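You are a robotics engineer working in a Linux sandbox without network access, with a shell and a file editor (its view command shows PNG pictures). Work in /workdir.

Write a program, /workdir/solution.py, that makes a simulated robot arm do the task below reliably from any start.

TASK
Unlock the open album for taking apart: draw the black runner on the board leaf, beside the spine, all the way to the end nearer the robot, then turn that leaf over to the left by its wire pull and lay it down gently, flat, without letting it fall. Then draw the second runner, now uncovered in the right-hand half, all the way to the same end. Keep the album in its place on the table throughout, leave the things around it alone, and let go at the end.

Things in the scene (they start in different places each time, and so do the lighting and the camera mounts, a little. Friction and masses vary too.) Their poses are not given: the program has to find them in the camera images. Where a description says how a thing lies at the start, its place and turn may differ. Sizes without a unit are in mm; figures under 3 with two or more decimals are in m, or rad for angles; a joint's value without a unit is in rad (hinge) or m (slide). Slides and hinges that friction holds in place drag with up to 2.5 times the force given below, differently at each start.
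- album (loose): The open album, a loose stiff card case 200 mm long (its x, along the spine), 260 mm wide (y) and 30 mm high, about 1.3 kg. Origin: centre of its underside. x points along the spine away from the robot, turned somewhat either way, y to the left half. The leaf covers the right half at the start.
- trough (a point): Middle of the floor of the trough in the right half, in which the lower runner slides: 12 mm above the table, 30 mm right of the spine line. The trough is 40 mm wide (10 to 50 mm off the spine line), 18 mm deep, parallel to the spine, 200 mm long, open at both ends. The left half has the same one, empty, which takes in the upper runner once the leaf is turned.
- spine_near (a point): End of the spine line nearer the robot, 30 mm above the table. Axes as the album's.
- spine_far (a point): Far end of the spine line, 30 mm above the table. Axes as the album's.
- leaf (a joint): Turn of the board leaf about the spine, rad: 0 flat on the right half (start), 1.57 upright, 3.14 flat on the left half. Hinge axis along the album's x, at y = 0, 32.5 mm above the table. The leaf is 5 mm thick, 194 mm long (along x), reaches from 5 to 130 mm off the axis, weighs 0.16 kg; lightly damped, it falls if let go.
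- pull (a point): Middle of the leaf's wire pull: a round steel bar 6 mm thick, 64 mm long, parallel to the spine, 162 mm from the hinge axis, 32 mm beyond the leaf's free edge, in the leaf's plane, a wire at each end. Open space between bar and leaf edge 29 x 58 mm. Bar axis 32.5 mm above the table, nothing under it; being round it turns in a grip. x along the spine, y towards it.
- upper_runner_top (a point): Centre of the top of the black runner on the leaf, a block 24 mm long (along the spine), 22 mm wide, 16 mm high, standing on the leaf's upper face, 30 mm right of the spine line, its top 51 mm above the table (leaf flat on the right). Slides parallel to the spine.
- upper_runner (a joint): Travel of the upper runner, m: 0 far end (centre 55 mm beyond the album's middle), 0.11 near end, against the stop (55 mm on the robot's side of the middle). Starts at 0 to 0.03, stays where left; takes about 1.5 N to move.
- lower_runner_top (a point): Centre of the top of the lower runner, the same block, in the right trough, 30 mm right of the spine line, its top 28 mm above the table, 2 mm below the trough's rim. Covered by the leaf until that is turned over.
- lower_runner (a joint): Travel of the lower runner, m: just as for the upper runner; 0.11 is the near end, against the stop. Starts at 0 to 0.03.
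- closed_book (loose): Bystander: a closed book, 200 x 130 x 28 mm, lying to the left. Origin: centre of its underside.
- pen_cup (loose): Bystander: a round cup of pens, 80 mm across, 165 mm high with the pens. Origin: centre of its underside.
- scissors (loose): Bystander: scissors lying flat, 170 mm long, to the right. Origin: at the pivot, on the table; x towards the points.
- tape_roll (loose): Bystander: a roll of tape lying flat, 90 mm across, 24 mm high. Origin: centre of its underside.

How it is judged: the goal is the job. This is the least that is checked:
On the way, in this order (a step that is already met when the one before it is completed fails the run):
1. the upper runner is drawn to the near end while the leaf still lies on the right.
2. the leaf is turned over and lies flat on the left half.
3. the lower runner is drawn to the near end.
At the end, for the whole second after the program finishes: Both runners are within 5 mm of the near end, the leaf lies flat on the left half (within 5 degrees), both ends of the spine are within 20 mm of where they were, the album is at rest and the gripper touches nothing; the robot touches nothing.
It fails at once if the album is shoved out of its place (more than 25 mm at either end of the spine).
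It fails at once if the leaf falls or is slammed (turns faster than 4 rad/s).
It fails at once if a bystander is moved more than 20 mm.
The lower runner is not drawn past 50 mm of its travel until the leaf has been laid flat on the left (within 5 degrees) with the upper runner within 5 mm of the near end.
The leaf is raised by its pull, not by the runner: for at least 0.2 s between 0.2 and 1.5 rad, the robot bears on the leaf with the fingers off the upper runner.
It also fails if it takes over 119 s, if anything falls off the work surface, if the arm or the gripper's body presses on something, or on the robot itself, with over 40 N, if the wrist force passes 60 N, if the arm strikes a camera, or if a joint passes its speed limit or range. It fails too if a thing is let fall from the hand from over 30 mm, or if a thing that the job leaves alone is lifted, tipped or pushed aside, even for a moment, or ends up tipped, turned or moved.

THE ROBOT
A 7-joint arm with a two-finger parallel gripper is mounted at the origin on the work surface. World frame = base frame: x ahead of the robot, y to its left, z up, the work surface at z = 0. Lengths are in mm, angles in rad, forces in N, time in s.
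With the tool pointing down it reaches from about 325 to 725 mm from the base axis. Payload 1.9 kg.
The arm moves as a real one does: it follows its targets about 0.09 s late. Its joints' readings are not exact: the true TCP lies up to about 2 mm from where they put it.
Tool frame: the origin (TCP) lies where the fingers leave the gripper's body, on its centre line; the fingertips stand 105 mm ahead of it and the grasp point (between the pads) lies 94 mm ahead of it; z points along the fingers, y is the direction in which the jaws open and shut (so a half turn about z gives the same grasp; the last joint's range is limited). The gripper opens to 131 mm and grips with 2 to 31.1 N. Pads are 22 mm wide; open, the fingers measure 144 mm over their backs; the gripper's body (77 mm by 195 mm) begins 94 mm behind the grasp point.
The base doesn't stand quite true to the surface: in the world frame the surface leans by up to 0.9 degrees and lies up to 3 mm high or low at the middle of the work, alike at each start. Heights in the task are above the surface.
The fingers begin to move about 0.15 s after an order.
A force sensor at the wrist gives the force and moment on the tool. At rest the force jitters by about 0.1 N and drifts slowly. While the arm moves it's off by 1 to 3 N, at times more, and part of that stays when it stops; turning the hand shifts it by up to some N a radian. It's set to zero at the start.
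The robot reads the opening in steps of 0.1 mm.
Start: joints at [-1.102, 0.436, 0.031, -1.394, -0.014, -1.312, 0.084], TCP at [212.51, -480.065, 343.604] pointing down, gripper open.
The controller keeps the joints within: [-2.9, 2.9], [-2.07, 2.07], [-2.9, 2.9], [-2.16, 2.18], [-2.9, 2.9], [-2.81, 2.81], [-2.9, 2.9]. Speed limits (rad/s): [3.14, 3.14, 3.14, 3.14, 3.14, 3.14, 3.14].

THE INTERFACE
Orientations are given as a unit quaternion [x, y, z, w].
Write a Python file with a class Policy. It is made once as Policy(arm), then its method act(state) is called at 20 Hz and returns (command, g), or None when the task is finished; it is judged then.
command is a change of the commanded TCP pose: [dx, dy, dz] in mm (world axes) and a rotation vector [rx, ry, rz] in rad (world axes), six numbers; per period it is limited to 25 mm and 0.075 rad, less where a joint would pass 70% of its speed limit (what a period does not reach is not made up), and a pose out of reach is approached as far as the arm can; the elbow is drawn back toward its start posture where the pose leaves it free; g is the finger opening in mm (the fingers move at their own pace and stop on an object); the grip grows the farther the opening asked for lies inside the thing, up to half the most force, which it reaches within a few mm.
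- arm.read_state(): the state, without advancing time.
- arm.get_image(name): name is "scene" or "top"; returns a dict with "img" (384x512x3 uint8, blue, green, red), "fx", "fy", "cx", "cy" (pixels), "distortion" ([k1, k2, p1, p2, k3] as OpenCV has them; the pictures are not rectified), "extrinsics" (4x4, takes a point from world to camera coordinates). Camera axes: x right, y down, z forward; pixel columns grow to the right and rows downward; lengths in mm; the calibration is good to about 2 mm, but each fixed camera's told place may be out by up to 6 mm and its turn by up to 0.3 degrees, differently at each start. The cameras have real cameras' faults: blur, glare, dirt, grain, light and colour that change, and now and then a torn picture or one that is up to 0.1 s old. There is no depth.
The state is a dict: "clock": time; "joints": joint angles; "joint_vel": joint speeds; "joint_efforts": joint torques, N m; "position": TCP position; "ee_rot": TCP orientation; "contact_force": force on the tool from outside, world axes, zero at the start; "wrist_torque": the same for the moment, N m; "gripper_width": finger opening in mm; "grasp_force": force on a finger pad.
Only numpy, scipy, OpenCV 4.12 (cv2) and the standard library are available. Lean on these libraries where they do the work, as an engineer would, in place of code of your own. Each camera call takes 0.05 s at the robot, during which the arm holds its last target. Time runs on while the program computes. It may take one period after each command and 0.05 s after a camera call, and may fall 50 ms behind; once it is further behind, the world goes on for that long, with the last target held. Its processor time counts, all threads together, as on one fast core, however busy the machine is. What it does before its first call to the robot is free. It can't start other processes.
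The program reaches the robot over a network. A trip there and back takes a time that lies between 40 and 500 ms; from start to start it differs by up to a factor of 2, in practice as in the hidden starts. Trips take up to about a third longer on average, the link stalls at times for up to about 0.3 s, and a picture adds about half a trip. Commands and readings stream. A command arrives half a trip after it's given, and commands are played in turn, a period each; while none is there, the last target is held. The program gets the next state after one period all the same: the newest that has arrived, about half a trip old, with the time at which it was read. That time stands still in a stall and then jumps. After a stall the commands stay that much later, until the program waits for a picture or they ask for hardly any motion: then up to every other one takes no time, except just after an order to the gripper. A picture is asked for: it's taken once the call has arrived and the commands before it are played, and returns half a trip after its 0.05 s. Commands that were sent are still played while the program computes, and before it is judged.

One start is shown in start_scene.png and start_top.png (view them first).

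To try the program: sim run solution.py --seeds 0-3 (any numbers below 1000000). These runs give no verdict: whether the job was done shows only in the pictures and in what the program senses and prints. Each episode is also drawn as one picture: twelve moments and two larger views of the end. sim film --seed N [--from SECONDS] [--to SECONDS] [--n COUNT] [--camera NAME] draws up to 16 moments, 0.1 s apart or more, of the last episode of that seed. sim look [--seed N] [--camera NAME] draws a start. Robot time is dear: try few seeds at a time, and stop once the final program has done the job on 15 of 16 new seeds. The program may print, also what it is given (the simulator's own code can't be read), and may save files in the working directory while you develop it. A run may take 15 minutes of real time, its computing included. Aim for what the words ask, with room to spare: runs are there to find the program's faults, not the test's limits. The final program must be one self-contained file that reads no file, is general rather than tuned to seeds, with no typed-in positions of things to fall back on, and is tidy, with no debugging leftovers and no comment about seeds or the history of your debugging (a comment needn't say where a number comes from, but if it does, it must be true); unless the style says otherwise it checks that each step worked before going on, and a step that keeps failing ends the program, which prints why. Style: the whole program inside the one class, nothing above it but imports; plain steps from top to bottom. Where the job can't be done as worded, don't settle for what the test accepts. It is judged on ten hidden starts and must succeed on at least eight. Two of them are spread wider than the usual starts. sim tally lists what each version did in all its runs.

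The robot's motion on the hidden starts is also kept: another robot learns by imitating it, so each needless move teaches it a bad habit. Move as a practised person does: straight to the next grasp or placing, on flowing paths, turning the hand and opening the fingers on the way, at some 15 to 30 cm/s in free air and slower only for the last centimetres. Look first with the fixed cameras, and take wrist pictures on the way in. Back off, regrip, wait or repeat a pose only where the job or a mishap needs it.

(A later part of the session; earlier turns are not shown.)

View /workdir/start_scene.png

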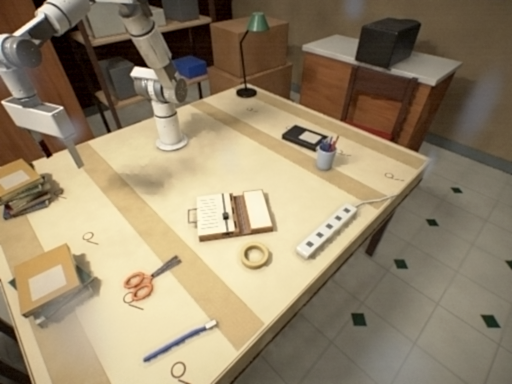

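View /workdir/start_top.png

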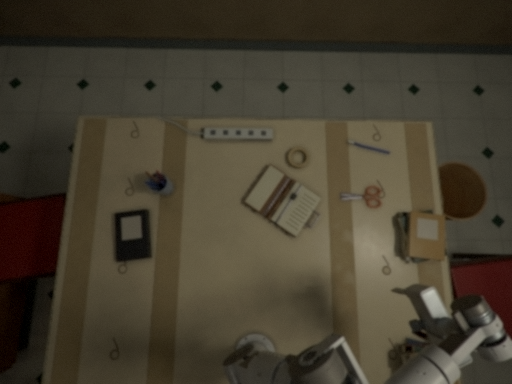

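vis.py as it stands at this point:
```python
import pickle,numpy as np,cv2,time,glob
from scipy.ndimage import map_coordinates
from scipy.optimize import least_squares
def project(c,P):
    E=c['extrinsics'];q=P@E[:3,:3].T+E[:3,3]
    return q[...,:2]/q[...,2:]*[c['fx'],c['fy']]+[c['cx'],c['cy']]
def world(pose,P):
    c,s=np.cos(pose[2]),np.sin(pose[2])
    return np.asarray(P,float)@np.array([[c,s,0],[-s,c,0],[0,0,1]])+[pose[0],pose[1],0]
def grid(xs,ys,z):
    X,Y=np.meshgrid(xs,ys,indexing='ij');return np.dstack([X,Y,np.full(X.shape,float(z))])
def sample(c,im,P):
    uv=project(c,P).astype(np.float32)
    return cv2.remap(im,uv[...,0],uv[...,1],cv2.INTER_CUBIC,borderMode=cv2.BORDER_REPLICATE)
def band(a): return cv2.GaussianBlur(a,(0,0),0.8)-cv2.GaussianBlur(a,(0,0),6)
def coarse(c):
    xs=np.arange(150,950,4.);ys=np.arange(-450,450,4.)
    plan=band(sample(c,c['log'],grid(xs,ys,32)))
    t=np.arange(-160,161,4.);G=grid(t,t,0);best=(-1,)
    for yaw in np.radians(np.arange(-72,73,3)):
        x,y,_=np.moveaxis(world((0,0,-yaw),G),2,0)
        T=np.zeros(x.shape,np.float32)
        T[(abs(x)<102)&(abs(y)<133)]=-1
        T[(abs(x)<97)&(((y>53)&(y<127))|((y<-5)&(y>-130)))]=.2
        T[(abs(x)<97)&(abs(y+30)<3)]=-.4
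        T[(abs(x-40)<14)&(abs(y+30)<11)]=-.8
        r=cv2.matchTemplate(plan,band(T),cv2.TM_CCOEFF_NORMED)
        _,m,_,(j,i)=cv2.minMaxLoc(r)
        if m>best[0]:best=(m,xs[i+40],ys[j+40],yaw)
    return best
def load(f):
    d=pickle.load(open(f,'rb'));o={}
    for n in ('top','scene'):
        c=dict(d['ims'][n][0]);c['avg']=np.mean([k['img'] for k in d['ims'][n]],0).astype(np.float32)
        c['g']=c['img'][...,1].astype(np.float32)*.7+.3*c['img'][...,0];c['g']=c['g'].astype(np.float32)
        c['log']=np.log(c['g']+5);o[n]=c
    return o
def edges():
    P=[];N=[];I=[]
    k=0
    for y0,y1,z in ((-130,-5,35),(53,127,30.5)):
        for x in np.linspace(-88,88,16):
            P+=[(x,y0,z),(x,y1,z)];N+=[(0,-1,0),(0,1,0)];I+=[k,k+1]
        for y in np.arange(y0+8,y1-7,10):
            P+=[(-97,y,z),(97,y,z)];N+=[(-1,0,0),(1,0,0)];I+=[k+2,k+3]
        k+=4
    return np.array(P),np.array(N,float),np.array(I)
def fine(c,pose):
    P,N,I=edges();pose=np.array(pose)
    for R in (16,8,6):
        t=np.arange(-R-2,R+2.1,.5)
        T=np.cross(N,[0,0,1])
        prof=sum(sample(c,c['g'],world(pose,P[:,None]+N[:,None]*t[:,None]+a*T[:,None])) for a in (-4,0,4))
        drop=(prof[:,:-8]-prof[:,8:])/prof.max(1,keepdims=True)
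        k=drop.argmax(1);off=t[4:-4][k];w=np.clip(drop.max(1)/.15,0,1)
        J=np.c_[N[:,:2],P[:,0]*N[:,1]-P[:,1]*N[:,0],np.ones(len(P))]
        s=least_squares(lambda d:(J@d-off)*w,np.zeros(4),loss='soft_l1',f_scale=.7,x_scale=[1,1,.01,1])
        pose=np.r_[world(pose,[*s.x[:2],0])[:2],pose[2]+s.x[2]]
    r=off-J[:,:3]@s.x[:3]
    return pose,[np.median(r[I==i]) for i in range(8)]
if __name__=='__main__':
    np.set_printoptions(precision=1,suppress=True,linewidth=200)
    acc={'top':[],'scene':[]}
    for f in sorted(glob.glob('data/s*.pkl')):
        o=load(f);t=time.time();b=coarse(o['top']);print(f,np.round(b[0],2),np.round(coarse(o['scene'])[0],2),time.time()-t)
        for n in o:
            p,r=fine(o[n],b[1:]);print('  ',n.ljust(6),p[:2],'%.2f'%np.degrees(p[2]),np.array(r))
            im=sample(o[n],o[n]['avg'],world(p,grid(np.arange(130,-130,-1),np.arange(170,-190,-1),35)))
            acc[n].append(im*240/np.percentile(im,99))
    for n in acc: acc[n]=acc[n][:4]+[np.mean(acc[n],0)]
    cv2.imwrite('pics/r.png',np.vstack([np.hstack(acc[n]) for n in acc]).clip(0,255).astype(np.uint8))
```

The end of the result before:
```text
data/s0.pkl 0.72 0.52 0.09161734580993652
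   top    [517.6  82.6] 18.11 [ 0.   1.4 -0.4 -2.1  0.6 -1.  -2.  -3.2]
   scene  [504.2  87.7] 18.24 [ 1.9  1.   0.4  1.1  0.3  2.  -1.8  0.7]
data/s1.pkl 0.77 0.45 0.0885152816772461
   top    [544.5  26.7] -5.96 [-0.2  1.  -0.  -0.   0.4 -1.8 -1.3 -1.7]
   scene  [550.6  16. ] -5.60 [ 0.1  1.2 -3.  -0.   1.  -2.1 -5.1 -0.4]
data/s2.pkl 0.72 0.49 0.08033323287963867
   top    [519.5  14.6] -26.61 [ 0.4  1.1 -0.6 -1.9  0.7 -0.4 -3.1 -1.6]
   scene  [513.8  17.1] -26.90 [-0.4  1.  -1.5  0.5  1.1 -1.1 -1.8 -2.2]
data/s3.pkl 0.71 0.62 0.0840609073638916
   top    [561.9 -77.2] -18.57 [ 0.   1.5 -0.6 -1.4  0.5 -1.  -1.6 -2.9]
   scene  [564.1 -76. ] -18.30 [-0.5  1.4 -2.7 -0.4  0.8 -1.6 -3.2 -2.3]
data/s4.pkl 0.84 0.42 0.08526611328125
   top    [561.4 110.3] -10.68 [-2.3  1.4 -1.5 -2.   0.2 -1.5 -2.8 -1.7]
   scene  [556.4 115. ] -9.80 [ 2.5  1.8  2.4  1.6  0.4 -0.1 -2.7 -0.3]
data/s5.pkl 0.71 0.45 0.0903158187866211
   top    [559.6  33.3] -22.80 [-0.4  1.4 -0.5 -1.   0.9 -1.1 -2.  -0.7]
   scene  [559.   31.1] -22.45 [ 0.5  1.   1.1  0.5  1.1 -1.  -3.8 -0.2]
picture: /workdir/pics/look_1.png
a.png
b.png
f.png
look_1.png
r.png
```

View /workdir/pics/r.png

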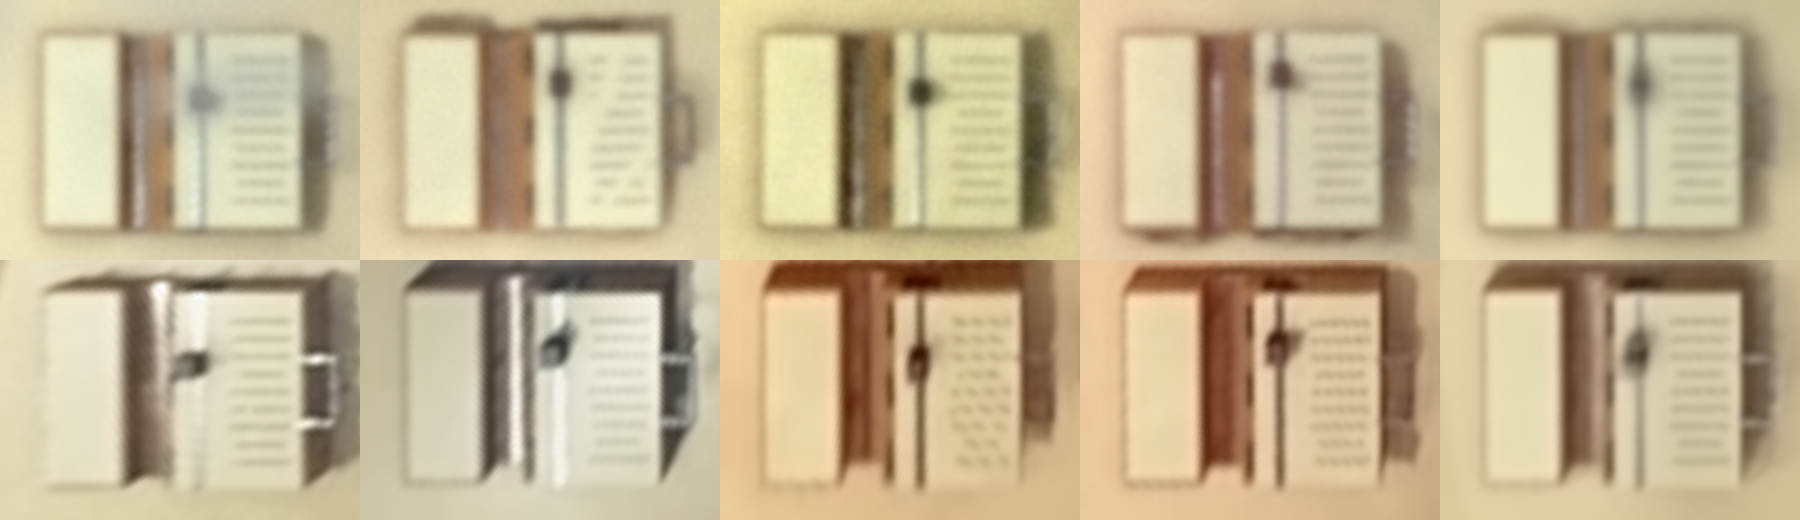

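```bash
cd /workdir; cat > exp.py <<'E'
import numpy as np, cv2, pickle, sys
from scipy.spatial.transform import Rotation as Rot
from scipy.interpolate import BPoly
exec(open('/workdir/vis.py').read().split("if __name__")[0])
class Policy:
    def __init__(s,arm):
        s.arm=arm;s.log=[];s.job=s.steps();s.tag=''
    def act(s,st):
        s.st=st;s.R=Rot.from_quat(st['ee_rot']);s.p=st['position']+s.R.apply([0,0,94])
        r=next(s.job,None)
        if r is None: pickle.dump((s.pose,s.log),open('/workdir/data/exp.pkl','wb'))
        else: s.log.append(dict(st,tag=s.tag,p=s.p,aim=s.aim.copy(),g=s.g))
        return r
    def send(s,p,R=None):
        R=s.Ra if R is None else R
        d=p-R.apply([0,0,94])-s.aim+s.Ra.apply([0,0,94]);r=(R*s.Ra.inv()).as_rotvec()
        s.aim,s.Ra=np.array(p),R
        return np.r_[d,r],s.g
    def move(s,pts,v,R=None):
        c=BPoly(np.array([s.aim,*pts])[:,None],[0,1])(np.linspace(0,1,200));L=np.r_[0,np.cumsum(np.linalg.norm(np.diff(c,axis=0),axis=1))]
        n=max(4,int(L[-1]/v*20));R0=s.Ra;rv=np.zeros(3) if R is None else (R*R0.inv()).as_rotvec()
        for k in range(1,n+1):
            u=.5-.5*np.cos(np.pi*k/n)
            yield s.send(np.array([np.interp(u*L[-1],L,a) for a in c.T]),Rot.from_rotvec(rv*u)*R0)
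    def wait(s,n):
        for _ in range(n): yield s.send(s.aim)
    def steps(s):
        o={}
        for n in('top','scene'):
            c=s.arm.get_image(n);c['g']=(c['img'][...,1]*.7+.3*c['img'][...,0]).astype(np.float32);c['log']=np.log(c['g']+5);o[n]=c
        b=coarse(o['top']);pt=fine(o['top'],b[1:])[0];ps=fine(o['scene'],b[1:])[0];s.pose=.65*pt+.35*ps
        xs=np.arange(5,76.);pr=sample(o['top'],o['top']['log'],world(pt,grid(xs,np.arange(-38,-21,2),49))).mean(1)
        rx=xs[10:-10][np.convolve(pr,np.ones(21),'valid').argmin()];print(s.pose,rx)
        W=lambda *p:world(s.pose,p)
        s.aim,s.Ra,s.g=s.p,s.R,50
        yield from s.wait(6)
        s.tag='go';yield from s.move([W(rx,-30,200),W(rx,-30,70)],200,Rot.from_euler('xz',[np.pi,s.pose[2]]))
        s.tag='hover';yield from s.wait(20)
        e=s.aim-s.p;print('sag',e,(s.Ra*s.R.inv()).as_rotvec())
        s.tag='down';yield from s.move([W(rx,-30,52)+e],30);yield from s.wait(8)
        s.tag='close'
        while s.g>17: s.g-=.8;yield s.send(s.aim)
        yield from s.wait(10)
        s.tag='draw';yield from s.move([W(-48,-30,52)+e],60)
        s.tag='stop'
        for k in range(22): yield s.send(W(-48-.5*k,-30,52)+e)
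        yield from s.wait(10)
        s.tag='open';s.g=34;yield from s.wait(12)
        e=s.aim-s.p;print('sag',e)
        s.tag='topull';yield from s.move([s.aim+[0,0,60],W(0,-162,120),W(0,-162,80)+e,W(0,-162,32.5)+e],100);yield from s.wait(10)
        print('sag',s.aim-s.p)
        s.tag='close2'
        while s.g>3: s.g-=.8;yield s.send(s.aim)
        yield from s.wait(10)
        s.tag='arc'
        for k in range(121):
            a=np.pi*(.5-.5*np.cos(np.pi*k/120));yield s.send(W(0,-162*np.cos(a),32.5+162*np.sin(a))+e)
        s.tag='press'
        for k in range(12): yield s.send(s.aim-[0,0,.5])
        yield from s.wait(10)
        s.tag='open2';s.g=24;yield from s.wait(12);print('sag',s.aim-s.p)
        s.tag='up';yield from s.move([s.aim+[0,0,60]],100)
        ims={n:[s.arm.get_image(n)] for n in('top','scene')};pickle.dump({'ims':ims},open('/workdir/data/after.pkl','wb'))
E
sim run exp.py --seeds 1; python3 -c "import matplotlib"
```

```text
seed 1: ran (28.05 s)
  peaks (forces smoothed over 0.04 s; joint_speed as a share of its limit): {'wrist_N': 31.14, 'joint_speed': 0.17}
  printed:
    [ 5.46545133e+02  2.28944193e+01 -1.01326244e-01] 45.0
    sag [-1.05517013  2.01975766 -7.11111566] [0.00301466 0.01546189 0.0010394 ]
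    sag [-3.25527623  2.1193386  -9.22266562]
    sag [-1.18485859  2.05852186 -7.27135341]
    sag [ 0.64021167  0.34346294 -6.01458053]
seed 1 drawn, picture: /workdir/pics/film_7_1.png
1 run
Traceback (most recent call last):
  File "<string>", line 1, in <module>
    import matplotlib
ModuleNotFoundError: No module named 'matplotlib'
```

View /workdir/pics/film_7_1.png

```bash
cd /workdir; cat > show.py <<'E'
import pickle,sys,numpy as np
np.set_printoptions(precision=1,suppress=True,linewidth=200,floatmode='fixed')
pose,log=pickle.load(open(sys.argv[1],'rb'))[:2]
c,s=np.cos(pose[2]),np.sin(pose[2]);M=np.array([[c,s,0],[-s,c,0],[0,0,1]]);o=np.r_[pose[:2],0]
for i,l in enumerate(log):
    if i%(2 if l['tag'] in('close','close2','stop','press','') else 4)==0:
        print(i,l['tag'],'%.2f'%l['clock'],M@(l['aim']-o),M@(l['p']-o),'F',M@l['contact_force'],'g %.1f %.1f %.1f'%(l['g'],l['gripper_width'],l['grasp_force']))
E
python3 show.py data/exp.pkl
```

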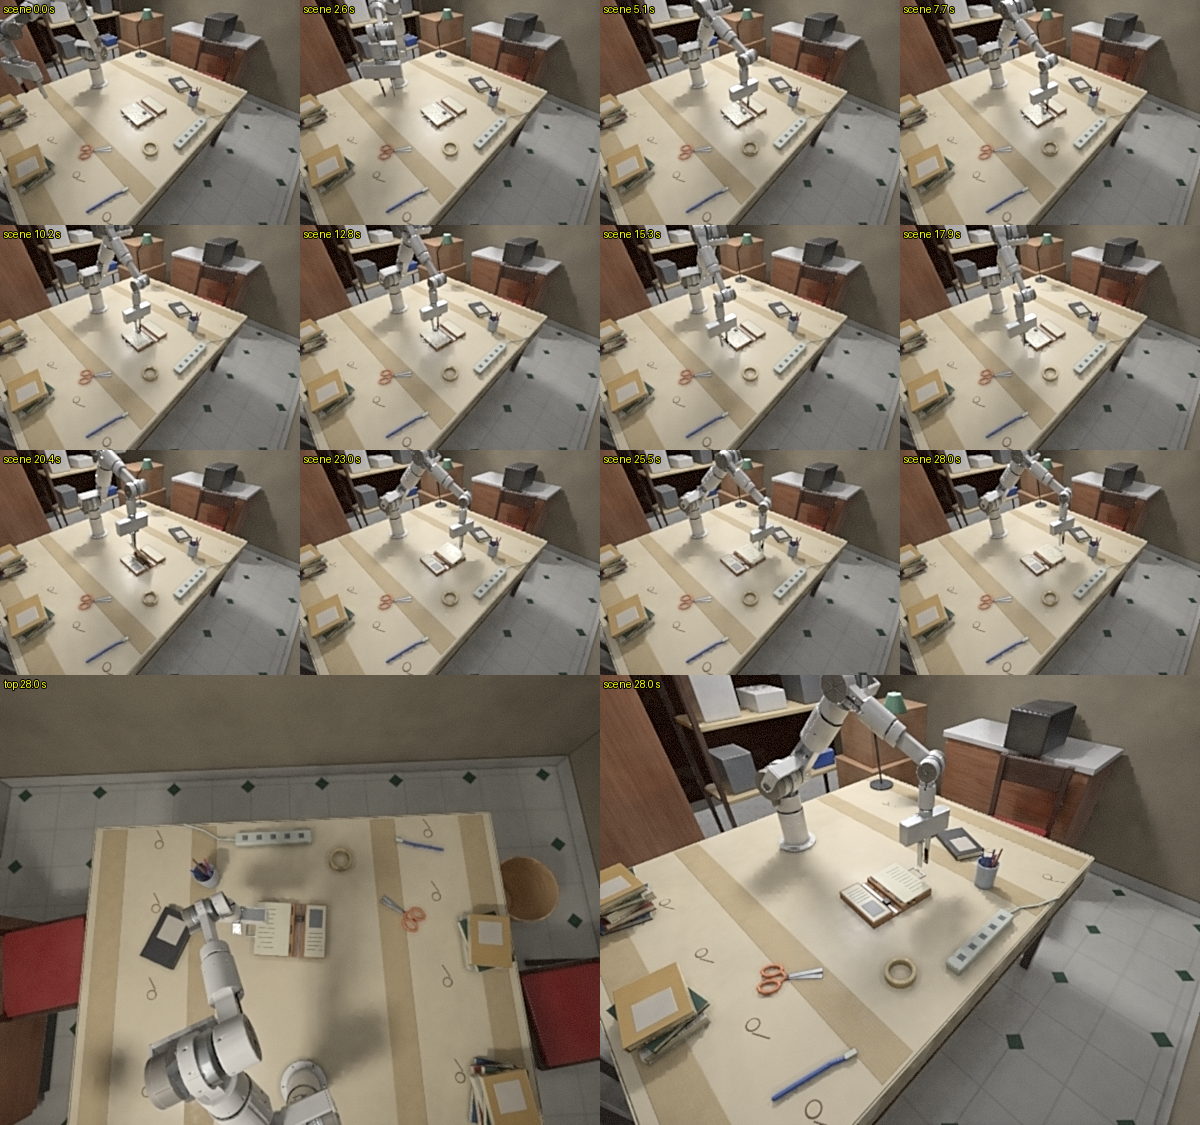

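```text
0  0.00 [-281.9 -531.0  242.5] [-281.9 -531.0  242.5] F [0.0 0.0 0.0] g 50.0 131.2 0.0
2  0.66 [-281.9 -531.0  242.5] [-281.9 -531.0  242.5] F [ 0.2  0.1 -0.1] g 50.0 131.2 0.0
4  0.76 [-281.9 -531.0  242.5] [-281.9 -531.1  242.6] F [-0.2  0.2 -0.0] g 50.0 131.2 0.0
8 go 0.96 [-279.9 -528.1  242.2] [-281.9 -531.1  242.6] F [-0.0  0.3 -0.0] g 50.0 125.2 0.0
12 go 1.16 [-271.5 -515.1  241.1] [-281.9 -531.1  242.6] F [-0.2  0.0 -0.1] g 50.0 85.0 0.0
16 go 1.36 [-256.7 -492.4  239.0] [-278.0 -526.7  246.0] F [ 0.2 -0.1  0.5] g 50.0 51.8 0.0
20 go 1.56 [-236.0 -460.7  235.8] [-266.4 -510.4  246.8] F [-0.4  0.2  0.3] g 50.0 50.1 0.0
24 go 1.76 [-210.3 -421.4  231.4] [-248.9 -484.3  245.1] F [-0.9 -0.2  0.1] g 50.0 49.9 0.0
28 go 1.96 [-180.6 -375.9  225.6] [-226.2 -449.7  241.8] F [ 0.3  0.6 -0.2] g 50.0 49.9 0.0
32 go 2.16 [-148.1 -326.0  218.2] [-198.9 -407.9  237.2] F [ 1.6  1.8 -0.7] g 50.0 49.9 0.0
36 go 2.36 [-114.1 -273.9  208.8] [-168.0 -360.6  231.0] F [0.4 1.2 0.9] g 50.0 49.9 0.0
40 go 2.56 [ -79.9 -221.5  197.3] [-134.7 -309.6  223.3] F [ 0.6  2.5 -1.4] g 50.0 49.9 0.0
44 go 2.76 [ -47.0 -171.1  183.3] [-100.5 -257.0  213.4] F [0.0 1.0 2.8] g 50.0 49.9 0.0
48 go 2.96 [ -16.9 -124.9  166.6] [ -67.1 -204.8  200.6] F [-0.9  1.1  0.2] g 50.0 49.9 0.0
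52 go 3.16 [  8.8 -85.4 146.8] [ -35.1 -155.5  185.4] F [2.1 1.7 0.4] g 50.0 49.9 0.0
56 go 3.36 [ 28.5 -55.2 123.9] [  -6.4 -111.3  167.2] F [-0.8  2.2 -0.2] g 50.0 49.9 0.0
60 go 3.56 [ 40.4 -37.1  99.6] [ 17.2 -74.6 145.8] F [ 0.2  2.6 -0.6] g 50.0 49.9 0.0
64 go 3.76 [ 44.5 -30.7  79.7] [ 34.1 -48.1 121.6] F [ 2.0  3.6 -0.4] g 50.0 49.9 0.0
68 go 3.96 [ 45.0 -30.0  70.4] [ 43.2 -34.9  97.9] F [ 0.3  3.4 -1.5] g 50.0 49.9 0.0
72 hover 4.16 [ 45.0 -30.0  70.0] [ 46.5 -32.5  82.3] F [1.3 3.5 0.5] g 50.0 49.9 0.0
76 hover 4.36 [ 45.0 -30.0  70.0] [ 45.9 -32.4  77.2] F [1.0 3.5 0.4] g 50.0 49.9 0.0
80 hover 4.56 [ 45.0 -30.0  70.0] [ 46.3 -32.1  77.4] F [0.9 3.4 0.2] g 50.0 49.9 0.0
84 hover 4.76 [ 45.0 -30.0  70.0] [ 46.2 -32.0  77.2] F [1.0 3.3 0.1] g 50.0 49.9 0.0
88 hover 4.96 [ 45.0 -30.0  70.0] [ 46.3 -31.9  77.1] F [0.7 3.3 0.2] g 50.0 49.9 0.0
92 down 5.16 [ 44.9 -29.8  67.9] [ 46.3 -31.9  77.1] F [0.9 3.3 0.2] g 50.0 49.9 0.0
96 down 5.36 [ 44.5 -29.2  59.9] [ 46.3 -31.9  77.0] F [0.9 3.2 0.3] g 50.0 49.9 0.0
100 down 5.56 [ 44.0 -28.5  50.5] [ 46.9 -31.5  72.9] F [1.9 3.4 0.7] g 50.0 49.9 0.0
104 down 5.76 [ 43.8 -28.1  45.1] [ 45.7 -30.8  63.3] F [0.7 3.7 0.0] g 50.0 49.9 0.0
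108 down 5.96 [ 43.7 -28.1  44.9] [ 45.1 -30.2  54.7] F [ 0.5  3.3 -0.2] g 50.0 49.9 0.0
112 down 6.16 [ 43.7 -28.1  44.9] [ 44.7 -30.0  51.8] F [1.1 3.5 0.1] g 50.0 49.9 0.0
114 close 6.26 [ 43.7 -28.1  44.9] [ 44.5 -30.1  51.8] F [0.8 3.6 0.2] g 49.2 49.9 0.0
116 close 6.37 [ 43.7 -28.1  44.9] [ 44.8 -30.1  52.0] F [0.7 3.4 0.0] g 47.6 49.9 0.0
118 close 6.46 [ 43.7 -28.1  44.9] [ 44.9 -30.0  52.0] F [0.6 3.4 0.2] g 46.0 49.9 0.0
120 close 6.56 [ 43.7 -28.1  44.9] [ 45.0 -30.0  52.0] F [0.9 3.4 0.2] g 44.4 49.9 0.0
122 close 6.67 [ 43.7 -28.1  44.9] [ 45.0 -30.0  52.0] F [0.8 3.4 0.4] g 42.8 49.2 0.0
124 close 6.76 [ 43.7 -28.1  44.9] [ 45.0 -30.0  52.0] F [0.8 3.5 0.3] g 41.2 47.8 0.0
126 close 6.87 [ 43.7 -28.1  44.9] [ 45.1 -30.0  52.0] F [0.9 3.5 0.2] g 39.6 46.0 0.0
128 close 6.96 [ 43.7 -28.1  44.9] [ 45.1 -30.0  52.0] F [0.8 3.6 0.3] g 38.0 44.7 0.0
130 close 7.06 [ 43.7 -28.1  44.9] [ 45.1 -30.0  52.0] F [0.9 3.5 0.2] g 36.4 43.0 0.0
132 close 7.16 [ 43.7 -28.1  44.9] [ 45.2 -30.0  52.0] F [0.9 3.5 0.1] g 34.8 41.4 0.0
134 close 7.26 [ 43.7 -28.1  44.9] [ 45.1 -30.0  52.0] F [0.8 3.4 0.2] g 33.2 39.9 0.0
136 close 7.36 [ 43.7 -28.1  44.9] [ 45.1 -30.0  52.0] F [0.8 3.4 0.4] g 31.6 38.2 0.0
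138 close 7.46 [ 43.7 -28.1  44.9] [ 45.1 -30.0  52.0] F [0.9 3.4 0.4] g 30.0 36.6 0.0
140 close 7.57 [ 43.7 -28.1  44.9] [ 45.0 -30.0  52.0] F [0.7 3.4 0.2] g 28.4 34.8 0.0
142 close 7.66 [ 43.7 -28.1  44.9] [ 45.0 -30.0  52.0] F [0.6 3.4 0.4] g 26.8 33.4 0.0
144 close 7.76 [ 43.7 -28.1  44.9] [ 45.0 -30.1  52.0] F [0.9 3.3 0.3] g 25.2 31.8 0.0
146 close 7.86 [ 43.7 -28.1  44.9] [ 45.0 -30.5  52.0] F [ 0.8  3.0 -0.1] g 23.6 30.3 0.4
148 close 7.96 [ 43.7 -28.1  44.9] [ 45.0 -31.2  52.0] F [ 1.3  2.3 -0.1] g 22.0 28.6 0.8
150 close 8.06 [ 43.7 -28.1  44.9] [ 45.0 -32.0  52.0] F [ 0.8  1.6 -0.4] g 20.4 27.0 1.2
152 close 8.16 [ 43.7 -28.1  44.9] [ 45.0 -32.7  52.0] F [ 1.8  0.0 -1.0] g 18.8 25.5 1.8
154 close 8.26 [ 43.7 -28.1  44.9] [ 45.0 -33.5  52.0] F [ 1.4 -1.5 -1.3] g 17.2 23.8 2.3
156 close 8.36 [ 43.7 -28.1  44.9] [ 45.0 -32.8  52.0] F [ 1.3 -1.5 -1.1] g 16.4 22.3 2.3
158 close 8.46 [ 43.7 -28.1  44.9] [ 44.9 -31.1  52.0] F [ 1.3 -0.9 -1.0] g 16.4 21.9 15.5
160 close 8.56 [ 43.7 -28.1  44.9] [ 44.9 -30.9  52.0] F [ 1.3 -1.2 -0.9] g 16.4 21.9 15.5
162 close 8.66 [ 43.7 -28.1  44.9] [ 44.9 -30.8  52.0] F [ 1.2 -1.5 -0.9] g 16.4 21.9 15.5
164 close 8.76 [ 43.7 -28.1  44.9] [ 44.9 -30.8  52.0] F [ 1.3 -1.6 -0.8] g 16.4 21.9 15.5
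168 draw 8.96 [ 41.5 -28.1  44.9] [ 44.9 -30.8  52.0] F [ 1.1 -1.6 -0.9] g 16.4 21.9 15.5
172 draw 9.16 [ 31.8 -28.1  44.9] [ 44.9 -30.8  52.0] F [ 1.6 -1.7 -1.2] g 16.4 21.9 15.5
176 draw 9.36 [ 16.2 -28.1  44.9] [ 41.6 -30.9  52.0] F [ 2.8 -2.2 -0.7] g 16.4 21.9 15.5
180 draw 9.56 [ -2.8 -28.1  44.9] [ 29.5 -29.5  51.9] F [ 3.3  0.1 -0.9] g 16.4 21.9 15.5
184 draw 9.76 [-21.7 -28.1  44.9] [ 11.1 -29.2  51.7] F [ 3.2 -0.6 -2.3] g 16.4 21.9 15.5
188 draw 9.96 [-37.3 -28.1  44.9] [ -8.5 -27.6  51.5] F [ 2.5  0.8 -4.6] g 16.4 21.9 15.5
192 draw 10.16 [-47.0 -28.1  44.9] [-27.0 -27.4  51.3] F [ 2.5  1.6 -5.7] g 16.4 21.9 15.5
196 stop 10.36 [-49.3 -28.1  44.9] [-40.9 -27.4  51.2] F [ 3.3  3.3 -8.5] g 16.4 21.9 15.5
198 stop 10.46 [-50.3 -28.1  44.9] [-45.4 -27.7  51.2] F [ 2.9  3.9 -9.4] g 16.4 21.9 15.5
200 stop 10.56 [-51.3 -28.1  44.9] [-48.2 -28.7  51.4] F [  2.0   3.4 -10.3] g 16.4 21.9 15.5
202 stop 10.66 [-52.3 -28.1  44.9] [-49.0 -29.1  51.4] F [ 1.7  4.2 -9.5] g 16.4 21.9 15.5
204 stop 10.76 [-53.3 -28.1  44.9] [-49.0 -29.1  51.6] F [  2.2   4.4 -10.3] g 16.4 21.9 15.5
206 stop 10.86 [-54.3 -28.1  44.9] [-49.7 -29.6  51.8] F [ 2.3  4.4 -9.9] g 16.4 21.9 15.5
208 stop 10.96 [-55.3 -28.1  44.9] [-51.1 -30.1  51.8] F [ 2.2  4.1 -9.7] g 16.4 21.9 15.5
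210 stop 11.06 [-56.3 -28.1  44.9] [-51.7 -30.2  52.0] F [  2.2   3.9 -10.1] g 16.4 21.9 15.5
212 stop 11.16 [-57.3 -28.1  44.9] [-52.8 -30.2  52.0] F [  2.4   3.6 -10.6] g 16.4 21.9 15.5
214 stop 11.26 [-58.3 -28.1  44.9] [-53.8 -30.3  52.0] F [  2.5   3.6 -10.1] g 16.4 21.9 15.5
216 stop 11.36 [-59.3 -28.1  44.9] [-54.7 -30.3  52.0] F [  2.6   3.6 -10.2] g 16.4 21.9 15.5
218 stop 11.46 [-59.8 -28.1  44.9] [-55.8 -30.3  52.0] F [  2.5   3.3 -10.3] g 16.4 21.9 15.5
220 stop 11.56 [-59.8 -28.1  44.9] [-56.7 -30.2  52.0] F [  2.4   3.3 -10.2] g 16.4 21.9 15.5
222 stop 11.66 [-59.8 -28.1  44.9] [-57.8 -30.2  52.0] F [  2.3   3.0 -10.3] g 16.4 21.9 15.5
224 stop 11.76 [-59.8 -28.1  44.9] [-58.6 -30.1  52.1] F [  2.2   3.3 -10.2] g 16.4 21.9 15.5
226 stop 11.86 [-59.8 -28.1  44.9] [-58.7 -30.1  52.0] F [  2.0   3.3 -10.3] g 16.4 21.9 15.5
228 open 11.96 [-59.8 -28.1  44.9] [-58.7 -30.2  52.1] F [  2.3   3.2 -10.4] g 34.0 21.9 15.5
232 open 12.16 [-59.8 -28.1  44.9] [-58.8 -30.1  52.2] F [  2.2   3.3 -10.5] g 34.0 21.9 15.5
236 open 12.36 [-59.8 -28.1  44.9] [-56.5 -30.2  54.2] F [1.3 3.4 0.6] g 34.0 27.7 0.0
240 topull 12.56 [-59.8 -28.1  45.2] [-56.3 -29.9  54.1] F [1.3 3.5 0.7] g 34.0 33.9 0.0
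244 topull 12.76 [-59.4 -28.8  51.9] [-57.8 -30.0  52.7] F [0.7 3.4 0.7] g 34.0 34.0 0.0
248 topull 12.96 [-56.8 -34.8  65.7] [-59.3 -30.2  53.0] F [1.1 3.8 0.4] g 34.0 34.0 0.0
252 topull 13.16 [-49.9 -50.3  80.4] [-58.0 -31.3  63.3] F [0.4 3.9 0.4] g 34.0 34.0 0.0
256 topull 13.36 [-39.6 -73.8  91.0] [-53.4 -40.9  78.6] F [1.1 3.9 0.2] g 34.0 34.0 0.0
260 topull 13.56 [ -27.4 -101.7   95.1] [-45.0 -60.9  92.2] F [0.7 3.0 1.2] g 34.0 34.0 0.0
264 topull 13.76 [ -15.4 -129.8   90.0] [-33.5 -86.3 101.2] F [1.7 3.3 0.7] g 34.0 34.0 0.0
268 topull 13.96 [  -6.8 -150.9   73.0] [ -21.4 -115.0  101.9] F [0.5 4.5 0.9] g 34.0 34.0 0.0
272 topull 14.16 [  -3.8 -158.9   50.7] [ -10.7 -141.5   92.0] F [1.4 3.9 1.7] g 34.0 34.0 0.0
276 topull 14.36 [  -3.4 -160.2   33.5] [  -4.3 -157.4   71.1] F [0.5 3.0 0.6] g 34.0 34.0 0.0
280 topull 14.56 [  -3.5 -160.2   24.4] [  -2.1 -161.2   50.4] F [ 0.6  4.1 -0.4] g 34.0 34.0 0.0
284 topull 14.76 [  -3.5 -160.2   23.3] [  -2.1 -161.7   36.2] F [ 1.4  3.7 -0.0] g 34.0 34.0 0.0
288 topull 14.96 [  -3.5 -160.2   23.3] [  -2.2 -162.0   30.6] F [0.8 3.3 0.0] g 34.0 34.0 0.0
292 topull 15.16 [  -3.5 -160.2   23.3] [  -2.0 -162.1   30.5] F [0.9 3.3 0.3] g 34.0 34.0 0.0
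294 close2 15.26 [  -3.5 -160.2   23.3] [  -2.1 -162.2   30.5] F [1.0 3.4 0.2] g 32.4 34.0 0.0
296 close2 15.36 [  -3.5 -160.2   23.3] [  -2.1 -162.2   30.5] F [0.9 3.3 0.2] g 30.8 34.0 0.0
298 close2 15.47 [  -3.5 -160.2   23.3] [  -2.1 -162.1   30.5] F [1.0 3.2 0.2] g 29.2 34.0 0.0
300 close2 15.56 [  -3.5 -160.2   23.3] [  -2.2 -162.2   30.4] F [0.9 3.2 0.2] g 27.6 33.9 0.0
302 close2 15.66 [  -3.5 -160.2   23.3] [  -2.2 -162.2   30.4] F [1.0 3.4 0.2] g 26.0 32.5 0.0
304 close2 15.76 [  -3.5 -160.2   23.3] [  -2.2 -162.2   30.4] F [0.9 3.3 0.1] g 24.4 31.0 0.0
306 close2 15.86 [  -3.5 -160.2   23.3] [  -2.2 -162.2   30.4] F [0.8 3.3 0.2] g 22.8 29.4 0.0
308 close2 15.96 [  -3.5 -160.2   23.3] [  -2.2 -162.2   30.3] F [0.8 3.3 0.3] g 21.2 27.9 0.0
310 close2 16.06 [  -3.5 -160.2   23.3] [  -2.2 -162.2   30.3] F [0.9 3.2 0.1] g 19.6 26.2 0.0
312 close2 16.16 [  -3.5 -160.2   23.3] [  -2.2 -162.2   30.3] F [0.9 3.3 0.1] g 18.0 24.6 0.0
314 close2 16.26 [  -3.5 -160.2   23.3] [  -2.2 -162.2   30.3] F [0.9 3.2 0.2] g 16.4 23.1 0.0
316 close2 16.36 [  -3.5 -160.2   23.3] [  -2.3 -162.1   30.3] F [0.8 3.3 0.2] g 14.8 21.4 0.0
318 close2 16.46 [  -3.5 -160.2   23.3] [  -2.2 -162.1   30.3] F [0.8 3.2 0.1] g 13.2 19.8 0.0
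320 close2 16.56 [  -3.5 -160.2   23.3] [  -2.3 -162.1   30.2] F [0.8 3.3 0.0] g 11.6 18.3 0.0
322 close2 16.66 [  -3.5 -160.2   23.3] [  -2.3 -162.2   30.2] F [0.8 3.4 0.2] g 10.0 16.6 0.0
324 close2 16.76 [  -3.5 -160.2   23.3] [  -2.3 -162.1   30.2] F [0.8 3.2 0.2] g 8.4 15.0 0.0
326 close2 16.86 [  -3.5 -160.2   23.3] [  -2.3 -162.2   30.2] F [0.8 3.3 0.2] g 6.8 13.5 0.0
328 close2 16.96 [  -3.5 -160.2   23.3] [  -2.3 -162.2   30.2] F [0.9 3.2 0.2] g 5.2 11.8 0.0
330 close2 17.06 [  -3.5 -160.2   23.3] [  -2.2 -162.2   30.3] F [0.8 3.2 0.3] g 3.6 10.2 0.0
332 close2 17.16 [  -3.5 -160.2   23.3] [  -2.2 -162.2   30.4] F [0.9 3.4 0.3] g 2.8 8.7 0.0
334 close2 17.26 [  -3.5 -160.2   23.3] [  -2.2 -162.2   30.4] F [0.7 3.2 0.2] g 2.8 7.0 0.0
336 close2 17.37 [  -3.5 -160.2   23.3] [  -2.2 -161.7   30.4] F [1.0 3.5 0.3] g 2.8 5.4 15.5
338 close2 17.46 [  -3.5 -160.2   23.3] [  -2.2 -161.7   30.4] F [0.9 3.7 0.4] g 2.8 5.4 15.5
340 close2 17.56 [  -3.5 -160.2   23.3] [  -2.2 -161.7   30.4] F [0.8 3.9 0.4] g 2.8 5.4 15.5
344 arc 17.76 [  -3.5 -160.2   23.6] [  -2.2 -161.7   30.4] F [0.8 4.4 0.6] g 2.8 5.4 15.5
348 arc 17.96 [  -3.5 -160.2   26.4] [  -2.2 -161.7   30.4] F [0.7 4.8 0.6] g 2.8 5.4 15.6
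352 arc 18.16 [  -3.5 -160.0   31.9] [  -2.2 -161.7   30.9] F [ 1.5  4.7 -0.9] g 2.8 5.4 15.6
356 arc 18.36 [  -3.5 -159.3   40.1] [  -2.2 -161.7   35.0] F [ 1.9  4.9 -1.0] g 2.8 5.4 15.6
360 arc 18.56 [  -3.5 -157.9   50.9] [  -2.3 -161.4   41.6] F [ 1.5  5.2 -1.4] g 2.8 5.4 15.6
364 arc 18.76 [  -3.5 -155.0   63.9] [  -2.4 -160.5   50.8] F [ 1.7  5.9 -1.3] g 2.8 5.4 15.5
368 arc 18.96 [  -3.5 -150.4   78.8] [  -2.5 -158.7   62.5] F [ 1.5  5.8 -2.3] g 2.8 5.4 15.5
372 arc 19.16 [  -3.5 -143.4   95.2] [  -2.7 -155.2   76.2] F [ 0.4  4.9 -2.7] g 2.8 5.4 15.5
376 arc 19.36 [  -3.5 -133.5  112.4] [  -2.8 -149.7   91.7] F [ 1.0  6.1 -3.2] g 2.8 5.4 15.6
380 arc 19.56 [  -3.5 -120.5  129.5] [  -3.0 -141.6  108.3] F [ 0.7  6.5 -4.0] g 2.8 5.4 15.6
384 arc 19.76 [  -3.5 -104.2  145.8] [  -3.1 -130.9  125.5] F [ 0.5  5.9 -3.6] g 2.8 5.4 15.5
388 arc 19.96 [ -3.5 -84.7 160.3] [  -2.8 -117.4  142.7] F [-0.6  6.0 -3.9] g 2.8 5.4 15.5
392 arc 20.16 [ -3.5 -62.3 172.1] [  -2.9 -100.3  158.5] F [-1.9  5.1 -3.2] g 2.8 5.4 15.5
396 arc 20.36 [ -3.5 -37.6 180.4] [ -2.8 -80.3 172.4] F [-2.3  3.9 -2.2] g 2.8 5.4 15.5
400 arc 20.56 [ -3.5 -11.5 184.7] [ -2.9 -57.5 183.5] F [-3.7  1.8 -0.2] g 2.8 5.4 15.5
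404 arc 20.77 [ -3.5  15.1 184.7] [ -2.7 -30.8 191.1] F [-4.4  1.5  1.6] g 2.8 5.4 15.5
408 arc 20.96 [ -3.5  41.2 180.4] [ -2.6  -4.3 194.0] F [-4.4  2.1  0.2] g 2.8 5.4 15.5
412 arc 21.16 [ -3.5  65.8 172.1] [ -2.4  22.8 192.6] F [-3.3  3.2  0.2] g 2.8 5.4 15.5
416 arc 21.36 [ -3.5  88.2 160.3] [ -2.1  49.4 185.8] F [-3.5  2.8  1.8] g 2.8 5.4 15.6
420 arc 21.56 [ -3.5 107.8 145.8] [ -1.8  73.3 175.4] F [-3.4  2.6  1.9] g 2.8 5.4 15.6
424 arc 21.76 [ -3.5 124.1 129.5] [ -1.7  94.2 162.1] F [-2.0  3.1  1.5] g 2.8 5.4 15.6
428 arc 21.97 [ -3.5 137.1 112.4] [ -1.5 112.8 146.1] F [-1.6  2.7  0.2] g 2.8 5.4 15.5
432 arc 22.17 [ -3.5 146.9  95.2] [ -1.3 127.6 129.7] F [-0.5  3.3  0.1] g 2.8 5.4 15.5
436 arc 22.36 [ -3.5 154.0  78.8] [ -1.1 138.9 113.2] F [-0.1  1.9 -0.1] g 2.8 5.4 15.6
440 arc 22.56 [ -3.5 158.6  63.9] [ -1.0 147.6  96.3] F [2.0 2.2 0.1] g 2.8 5.4 15.6
444 arc 22.76 [ -3.5 161.4  50.9] [ -0.8 153.5  80.5] F [2.3 1.4 0.8] g 2.8 5.4 15.6
448 arc 22.96 [ -3.5 162.9  40.1] [ -0.7 157.3  66.4] F [3.7 1.7 0.7] g 2.8 5.4 15.6
452 arc 23.16 [ -3.5 163.5  31.9] [ -1.6 159.8  53.9] F [ 3.7  1.0 -0.1] g 2.8 5.4 15.6
456 arc 23.36 [ -3.5 163.7  26.4] [ -1.8 160.9  44.1] F [3.0 0.8 0.6] g 2.8 5.4 15.6
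460 arc 23.56 [ -3.5 163.8  23.6] [ -2.0 161.3  36.8] F [3.1 1.1 0.1] g 2.8 5.4 15.6
464 press 23.76 [ -3.5 163.8  22.3] [ -2.0 161.4  33.7] F [1.1 0.3 7.9] g 2.8 5.4 15.6
466 press 23.86 [ -3.5 163.8  21.3] [ -2.0 161.4  33.6] F [-0.3  0.1 10.9] g 2.8 5.4 15.6
468 press 23.96 [ -3.5 163.8  20.3] [ -2.0 161.4  33.6] F [-0.6 -0.0 11.8] g 2.8 5.4 15.6
470 press 24.06 [ -3.5 163.8  19.3] [ -2.0 161.4  33.5] F [-1.7 -0.1 14.6] g 2.8 5.4 15.6
472 press 24.16 [ -3.5 163.8  18.3] [ -1.9 161.4  33.4] F [-2.8 -0.4 17.8] g 2.8 5.4 15.6
474 press 24.26 [ -3.5 163.8  17.3] [ -1.9 161.4  33.3] F [-3.9 -0.5 20.8] g 2.8 5.4 15.6
476 press 24.36 [ -3.5 163.8  17.3] [ -1.9 161.4  33.2] F [-4.8 -0.9 23.8] g 2.8 5.4 15.6
478 press 24.46 [ -3.5 163.8  17.3] [ -1.8 161.4  33.1] F [-6.2 -0.9 26.9] g 2.8 5.4 15.6
480 press 24.56 [ -3.5 163.8  17.3] [ -1.8 161.4  33.0] F [-7.3 -1.0 29.6] g 2.8 5.4 15.6
482 press 24.66 [ -3.5 163.8  17.3] [ -1.8 161.4  33.0] F [-7.3 -1.1 29.7] g 2.8 5.4 15.6
484 press 24.77 [ -3.5 163.8  17.3] [ -1.8 161.4  33.0] F [-7.2 -1.1 29.7] g 2.8 5.4 15.6
488 open2 24.96 [ -3.5 163.8  17.3] [ -1.8 161.4  33.0] F [-7.0 -0.9 30.0] g 24.0 5.4 15.6
492 open2 25.16 [ -3.5 163.8  17.3] [ -1.5 161.5  32.9] F [-4.2 -1.9 13.8] g 24.0 5.7 5.6
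496 open2 25.36 [ -3.5 163.8  17.3] [ -4.5 164.7  23.7] F [1.0 3.6 0.4] g 24.0 23.4 0.0
500 up 25.56 [ -3.5 163.8  32.3] [ -3.5 163.5  23.8] F [1.2 3.5 0.1] g 24.0 24.0 0.0
504 up 25.76 [ -3.5 163.8  62.3] [ -3.5 162.0  25.5] F [ 0.8  3.5 -1.0] g 24.0 24.0 0.0
508 up 25.97 [ -3.5 163.8  77.3] [ -1.9 161.5  52.0] F [0.9 3.6 0.5] g 24.0 24.0 0.0
```

```bash
cd /workdir; python3 - <<'E'
s=open('exp.py').read()
s=s[:s.index("        s.aim,s.Ra,s.g=s.p,s.R,50")].replace("'/workdir/data/exp.pkl'","'/workdir/data/exp_%d.pkl'%s.pose[0]")+'''        s.Ra=Rot.from_quat(s.st['ee_rot']*[1,1,0,0]);s.aim=np.array([212.51,-480.065,343.604-94]);s.g=4
        R=Rot.from_euler('xz',[np.pi,s.pose[2]])
        for x,y,z in((-80,-110,35),(-80,100,30),(80,100,30),(80,-110,35)):
            s.tag='go';yield from s.move([s.aim+[0,0,50],W(x,y,110),W(x,y,z+11+9)],220,R);yield from s.wait(10)
            f0=s.st['contact_force'][2];s.tag='probe'
            for k in range(80):
                if s.st['contact_force'][2]-f0>2:break
                yield s.send(s.aim-[0,0,.35])
            print('surface',s.p[:2].round(),round(s.p[2]-11-z,2))
        s.tag='go';yield from s.move([s.aim+[0,0,50],W(rx+36,-30,110),W(rx+36,-30,54)],120);yield from s.wait(6)
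        s.tag='close'
        for k in range(20): yield s.send(W(rx+36-1.25*k,-30,54))
        s.tag='draw';yield from s.move([W(-20,-30,54)],70)
        s.tag='stop'
        for k in range(46): yield s.send(W(-20-.5*k,-30,54))
        yield from s.wait(12)
'''
open('exp2.py','w').write(s)
E
sim run exp2.py --seeds 2-3; for f in data/exp_*.pkl; do echo $f; python3 show.py $f | grep -E 'close|draw|stop' | cut -d g -f1; done
```

```text
seed 2: ran (21.47 s)
  peaks (forces smoothed over 0.04 s; joint_speed as a share of its limit): {'wrist_N': 13.21, 'joint_speed': 0.34}
  printed:
    [ 5.17495221e+02  1.55151998e+01 -4.67617769e-01] 36.0
    surface [397. -47.] -0.83
    surface [491. 141.] 0.87
    surface [634.  69.] 2.26
    surface [ 539. -119.] 0.63
seed 3: ran (21.52 s)
  peaks (forces smoothed over 0.04 s; joint_speed as a share of its limit): {'wrist_N': 10.21, 'joint_speed': 0.42}
  printed:
    [ 5.62653062e+02 -7.68791342e+01 -3.21338251e-01] 52.0
    surface [ 452. -156.] -0.45
    surface [518.  43.] 0.88
    surface [670.  -7.] 2.5
    surface [ 604. -207.] 1.15
seed 2 drawn, picture: /workdir/pics/film_9_2.png
seed 3 drawn, picture: /workdir/pics/film_9_3.png
2 run
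data/exp_517.pkl
294 close 15.21 [ 70.7 -30.0  54.0] [ 72.4 -30.2  54.1] F [-0.2  0.9  0.3] 
296 close 15.30 [ 68.3 -30.0  54.0] [ 72.1 -30.4  53.7] F [-0.4  0.7  0.1] 
298 close 15.40 [ 65.7 -30.0  54.0] [ 72.3 -30.3  54.0] F [-0.2  0.7  0.5] 
300 close 15.50 [ 63.2 -30.0  54.0] [ 71.1 -30.6  53.6] F [-0.5  0.8  0.3] 
302 close 15.61 [ 60.8 -30.0  54.0] [ 68.4 -30.1  53.9] F [-0.3  0.5  0.6] 
304 close 15.70 [ 58.2 -30.0  54.0] [ 66.0 -30.0  54.1] F [-0.1  0.8  0.6] 
306 close 15.81 [ 55.8 -30.0  54.0] [ 63.3 -30.0  54.1] F [-0.4  1.0  0.4] 
308 close 15.91 [ 53.3 -30.0  54.0] [ 60.8 -30.0  54.1] F [-0.2  1.4  0.2] 
310 close 16.01 [ 50.7 -30.0  54.0] [ 58.3 -30.0  54.1] F [0.0 0.4 0.3] 
312 close 16.10 [ 48.3 -30.0  54.0] [ 56.0 -30.0  54.1] F [-0.6  0.9  0.2] 
316 draw 16.30 [ 41.1 -30.0  54.0] [ 51.9 -30.0  54.2] F [ 1.5  1.2 -0.7] 
320 draw 16.50 [ 22.5 -30.0  54.0] [ 47.2 -30.0  54.1] F [ 2.1  0.8 -0.8] 
324 draw 16.71 [  0.4 -30.0  54.0] [ 32.9 -30.0  54.0] F [ 1.0  0.2 -1.7] 
328 draw 16.91 [-15.9 -30.0  54.0] [ 11.4 -30.0  54.3] F [ 2.1 -0.1  0.3] 
332 stop 17.10 [-20.0 -30.0  54.0] [ -8.1 -30.0  54.6] F [ 1.0  1.9 -1.7] 
334 stop 17.21 [-21.0 -30.0  54.0] [-15.7 -30.0  54.5] F [ 0.3  0.5 -1.8] 
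336 stop 17.30 [-22.0 -30.0  54.0] [-19.1 -30.0  54.5] F [ 0.9  0.4 -0.9] 
338 stop 17.41 [-23.0 -30.0  54.0] [-19.7 -30.0  54.4] F [0.9 0.7 0.2] 
340 stop 17.50 [-24.0 -30.0  54.0] [-20.2 -30.0  54.4] F [1.4 0.5 0.2] 
342 stop 17.60 [-25.0 -30.0  54.0] [-21.4 -30.0  54.3] F [1.6 0.6 1.1] 
344 stop 17.70 [-26.0 -30.0  54.0] [-22.5 -30.0  54.3] F [1.4 0.4 0.9] 
346 stop 17.80 [-27.0 -30.0  54.0] [-23.6 -30.0  54.3] F [1.2 0.3 1.6] 
348 stop 17.90 [-28.0 -30.0  54.0] [-24.6 -30.0  54.2] F [1.0 0.2 1.6] 
350 stop 18.01 [-29.0 -30.0  54.0] [-25.8 -29.9  54.2] F [1.1 0.3 1.9] 
352 stop 18.10 [-30.0 -30.0  54.0] [-26.8 -30.0  54.1] F [1.2 0.8 1.6] 
354 stop 18.20 [-31.0 -30.0  54.0] [-27.8 -30.0  54.1] F [1.4 0.5 1.9] 
356 stop 18.30 [-32.0 -30.0  54.0] [-28.9 -30.0  54.1] F [1.1 0.8 2.0] 
358 stop 18.40 [-33.0 -30.0  54.0] [-29.9 -30.0  54.0] F [1.2 0.6 1.7] 
360 stop 18.50 [-34.0 -30.0  54.0] [-30.9 -30.0  54.0] F [1.0 1.1 1.6] 
362 stop 18.61 [-35.0 -30.0  54.0] [-32.0 -30.0  54.0] F [1.1 0.5 1.6] 
364 stop 18.71 [-36.0 -30.0  54.0] [-33.0 -30.0  54.0] F [1.2 0.7 1.8] 
366 stop 18.80 [-37.0 -30.0  54.0] [-33.9 -30.0  54.0] F [1.3 0.9 1.8] 
368 stop 18.90 [-38.0 -30.0  54.0] [-34.9 -30.0  54.0] F [1.3 0.8 1.5] 
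370 stop 19.00 [-39.0 -30.0  54.0] [-35.9 -30.0  54.0] F [1.1 0.8 1.2] 
372 stop 19.10 [-40.0 -30.0  54.0] [-36.9 -30.0  54.0] F [1.3 0.6 1.4] 
374 stop 19.20 [-41.0 -30.0  54.0] [-37.5 -30.0  54.0] F [1.7 0.5 0.8] 
376 stop 19.30 [-42.0 -30.0  54.0] [-37.6 -30.0  54.1] F [ 3.4  0.6 -0.5] 
378 stop 19.41 [-42.5 -30.0  54.0] [-37.7 -30.0  54.2] F [ 5.3  0.4 -2.5] 
380 stop 19.50 [-42.5 -30.0  54.0] [-38.7 -29.8  54.2] F [ 5.5  0.7 -2.5] 
382 stop 19.61 [-42.5 -30.0  54.0] [-39.9 -29.7  54.2] F [ 5.2  0.5 -2.3] 
384 stop 19.70 [-42.5 -30.0  54.0] [-40.6 -29.6  54.2] F [ 4.7  0.6 -2.1] 
386 stop 19.81 [-42.5 -30.0  54.0] [-40.6 -29.6  54.2] F [ 4.9  0.8 -2.3] 
388 stop 19.90 [-42.5 -30.0  54.0] [-40.6 -29.6  54.2] F [ 5.0  0.8 -2.5] 
data/exp_562.pkl
288 close 14.97 [ 86.7 -30.0  54.0] [ 88.2 -30.3  54.0] F [-1.0  0.1  0.1] 
290 close 15.07 [ 84.3 -30.0  54.0] [ 87.9 -30.6  53.4] F [-1.0 -0.5 -0.3] 
292 close 15.18 [ 81.8 -30.0  54.0] [ 88.2 -30.4  53.9] F [-0.7  0.0  0.3] 
294 close 15.27 [ 79.2 -30.0  54.0] [ 87.6 -30.6  53.6] F [-0.8 -0.4 -0.2] 
296 close 15.38 [ 76.8 -30.0  54.0] [ 84.9 -30.5  53.9] F [-0.5  0.3 -0.0] 
298 close 15.47 [ 74.2 -30.0  54.0] [ 82.5 -30.1  54.2] F [-0.7  0.2 -0.3] 
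300 close 15.57 [ 71.7 -30.0  54.0] [ 80.2 -30.1  54.2] F [-0.6 -0.3 -0.2] 
302 close 15.68 [ 69.3 -30.0  54.0] [ 77.4 -30.1  54.1] F [-0.3  0.3 -0.1] 
304 close 15.78 [ 66.8 -30.0  54.0] [ 74.9 -30.0  54.1] F [-0.4  0.1 -0.4] 
306 close 15.88 [ 64.2 -30.0  54.0] [ 72.5 -30.0  54.1] F [-0.6 -0.2 -0.3] 
308 draw 15.97 [ 62.8 -30.0  54.0] [ 70.6 -30.0  54.2] F [ 0.9 -0.5 -1.2] 
312 draw 16.18 [ 51.9 -30.0  54.0] [ 65.5 -30.0  54.2] F [ 1.1 -0.5 -1.9] 
316 draw 16.38 [ 33.0 -30.0  54.0] [ 60.3 -30.0  54.1] F [ 1.0 -0.6 -0.5] 
320 draw 16.57 [ 11.2 -30.0  54.0] [ 45.6 -30.0  54.0] F [ 1.3 -0.2 -1.3] 
324 draw 16.77 [ -7.7 -30.0  54.0] [ 25.2 -30.0  54.3] F [ 1.6 -0.2 -2.3] 
328 draw 16.98 [-18.6 -30.0  54.0] [  4.1 -29.9  54.8] F [ 0.7  0.3 -1.5] 
332 stop 17.18 [-20.5 -30.0  54.0] [-12.3 -29.9  55.0] F [ 0.9  0.4 -2.1] 
334 stop 17.27 [-21.5 -30.0  54.0] [-17.1 -29.9  54.9] F [ 1.2 -0.7 -1.6] 
336 stop 17.38 [-22.5 -30.0  54.0] [-19.2 -29.9  54.9] F [ 0.8 -0.3  0.0] 
338 stop 17.48 [-23.5 -30.0  54.0] [-19.3 -29.9  54.8] F [0.8 0.1 1.2] 
340 stop 17.57 [-24.5 -30.0  54.0] [-20.5 -29.9  54.6] F [0.5 0.2 1.4] 
342 stop 17.68 [-25.5 -30.0  54.0] [-21.8 -30.0  54.3] F [ 1.1 -0.2  1.6] 
344 stop 17.77 [-26.5 -30.0  54.0] [-23.0 -30.0  54.2] F [1.1 0.5 1.5] 
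346 stop 17.88 [-27.5 -30.0  54.0] [-24.1 -30.0  54.1] F [0.6 0.3 1.4] 
348 stop 17.98 [-28.5 -30.0  54.0] [-25.1 -30.0  54.1] F [0.9 0.2 1.4] 
350 stop 18.07 [-29.5 -30.0  54.0] [-26.2 -30.0  54.1] F [0.6 0.1 1.4] 
352 stop 18.18 [-30.5 -30.0  54.0] [-27.2 -30.0  54.0] F [ 1.4 -0.2  1.5] 
354 stop 18.27 [-31.5 -30.0  54.0] [-28.2 -30.0  54.0] F [1.0 0.1 1.5] 
356 stop 18.38 [-32.5 -30.0  54.0] [-29.2 -30.0  54.0] F [0.8 0.1 1.5] 
358 stop 18.48 [-33.5 -30.0  54.0] [-30.3 -30.0  54.0] F [0.8 0.1 1.3] 
360 stop 18.57 [-34.5 -30.0  54.0] [-31.2 -30.0  54.0] F [1.0 0.1 1.2] 
362 stop 18.67 [-35.5 -30.0  54.0] [-32.2 -30.0  54.0] F [0.6 0.2 1.3] 
364 stop 18.77 [-36.5 -30.0  54.0] [-33.3 -30.0  54.0] F [ 0.8 -0.0  1.0] 
366 stop 18.88 [-37.5 -30.0  54.0] [-34.3 -30.0  54.0] F [0.7 0.3 1.1] 
368 stop 18.98 [-38.5 -30.0  54.0] [-35.3 -30.0  54.0] F [0.8 0.1 1.3] 
370 stop 19.07 [-39.5 -30.0  54.0] [-36.2 -30.0  54.0] F [ 1.1 -0.1  1.0] 
372 stop 19.18 [-40.5 -30.0  54.0] [-36.8 -30.0  54.0] F [ 1.6 -0.2  0.3] 
374 stop 19.27 [-41.5 -30.0  54.0] [-36.8 -30.0  54.1] F [ 2.9 -0.3 -0.9] 
376 stop 19.38 [-42.5 -30.0  54.0] [-36.9 -30.0  54.2] F [ 4.9 -0.6 -2.4] 
378 stop 19.48 [-42.5 -30.0  54.0] [-38.6 -29.7  54.1] F [ 4.2 -0.2 -2.0] 
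380 stop 19.57 [-42.5 -30.0  54.0] [-39.6 -29.6  54.1] F [ 4.8  0.2 -2.1] 
382 stop 19.68 [-42.5 -30.0  54.0] [-40.9 -29.5  54.1] F [ 4.4  0.4 -2.1] 
384 stop 19.77 [-42.5 -30.0  54.0] [-41.4 -29.5  54.1] F [ 4.3  0.2 -2.0] 
386 stop 19.87 [-42.5 -30.0  54.0] [-41.4 -29.5  54.1] F [ 4.5  0.4 -2.3] 
388 stop 19.98 [-42.5 -30.0  54.0] [-41.4 -29.5  54.1] F [ 4.6  0.6 -2.3]
```

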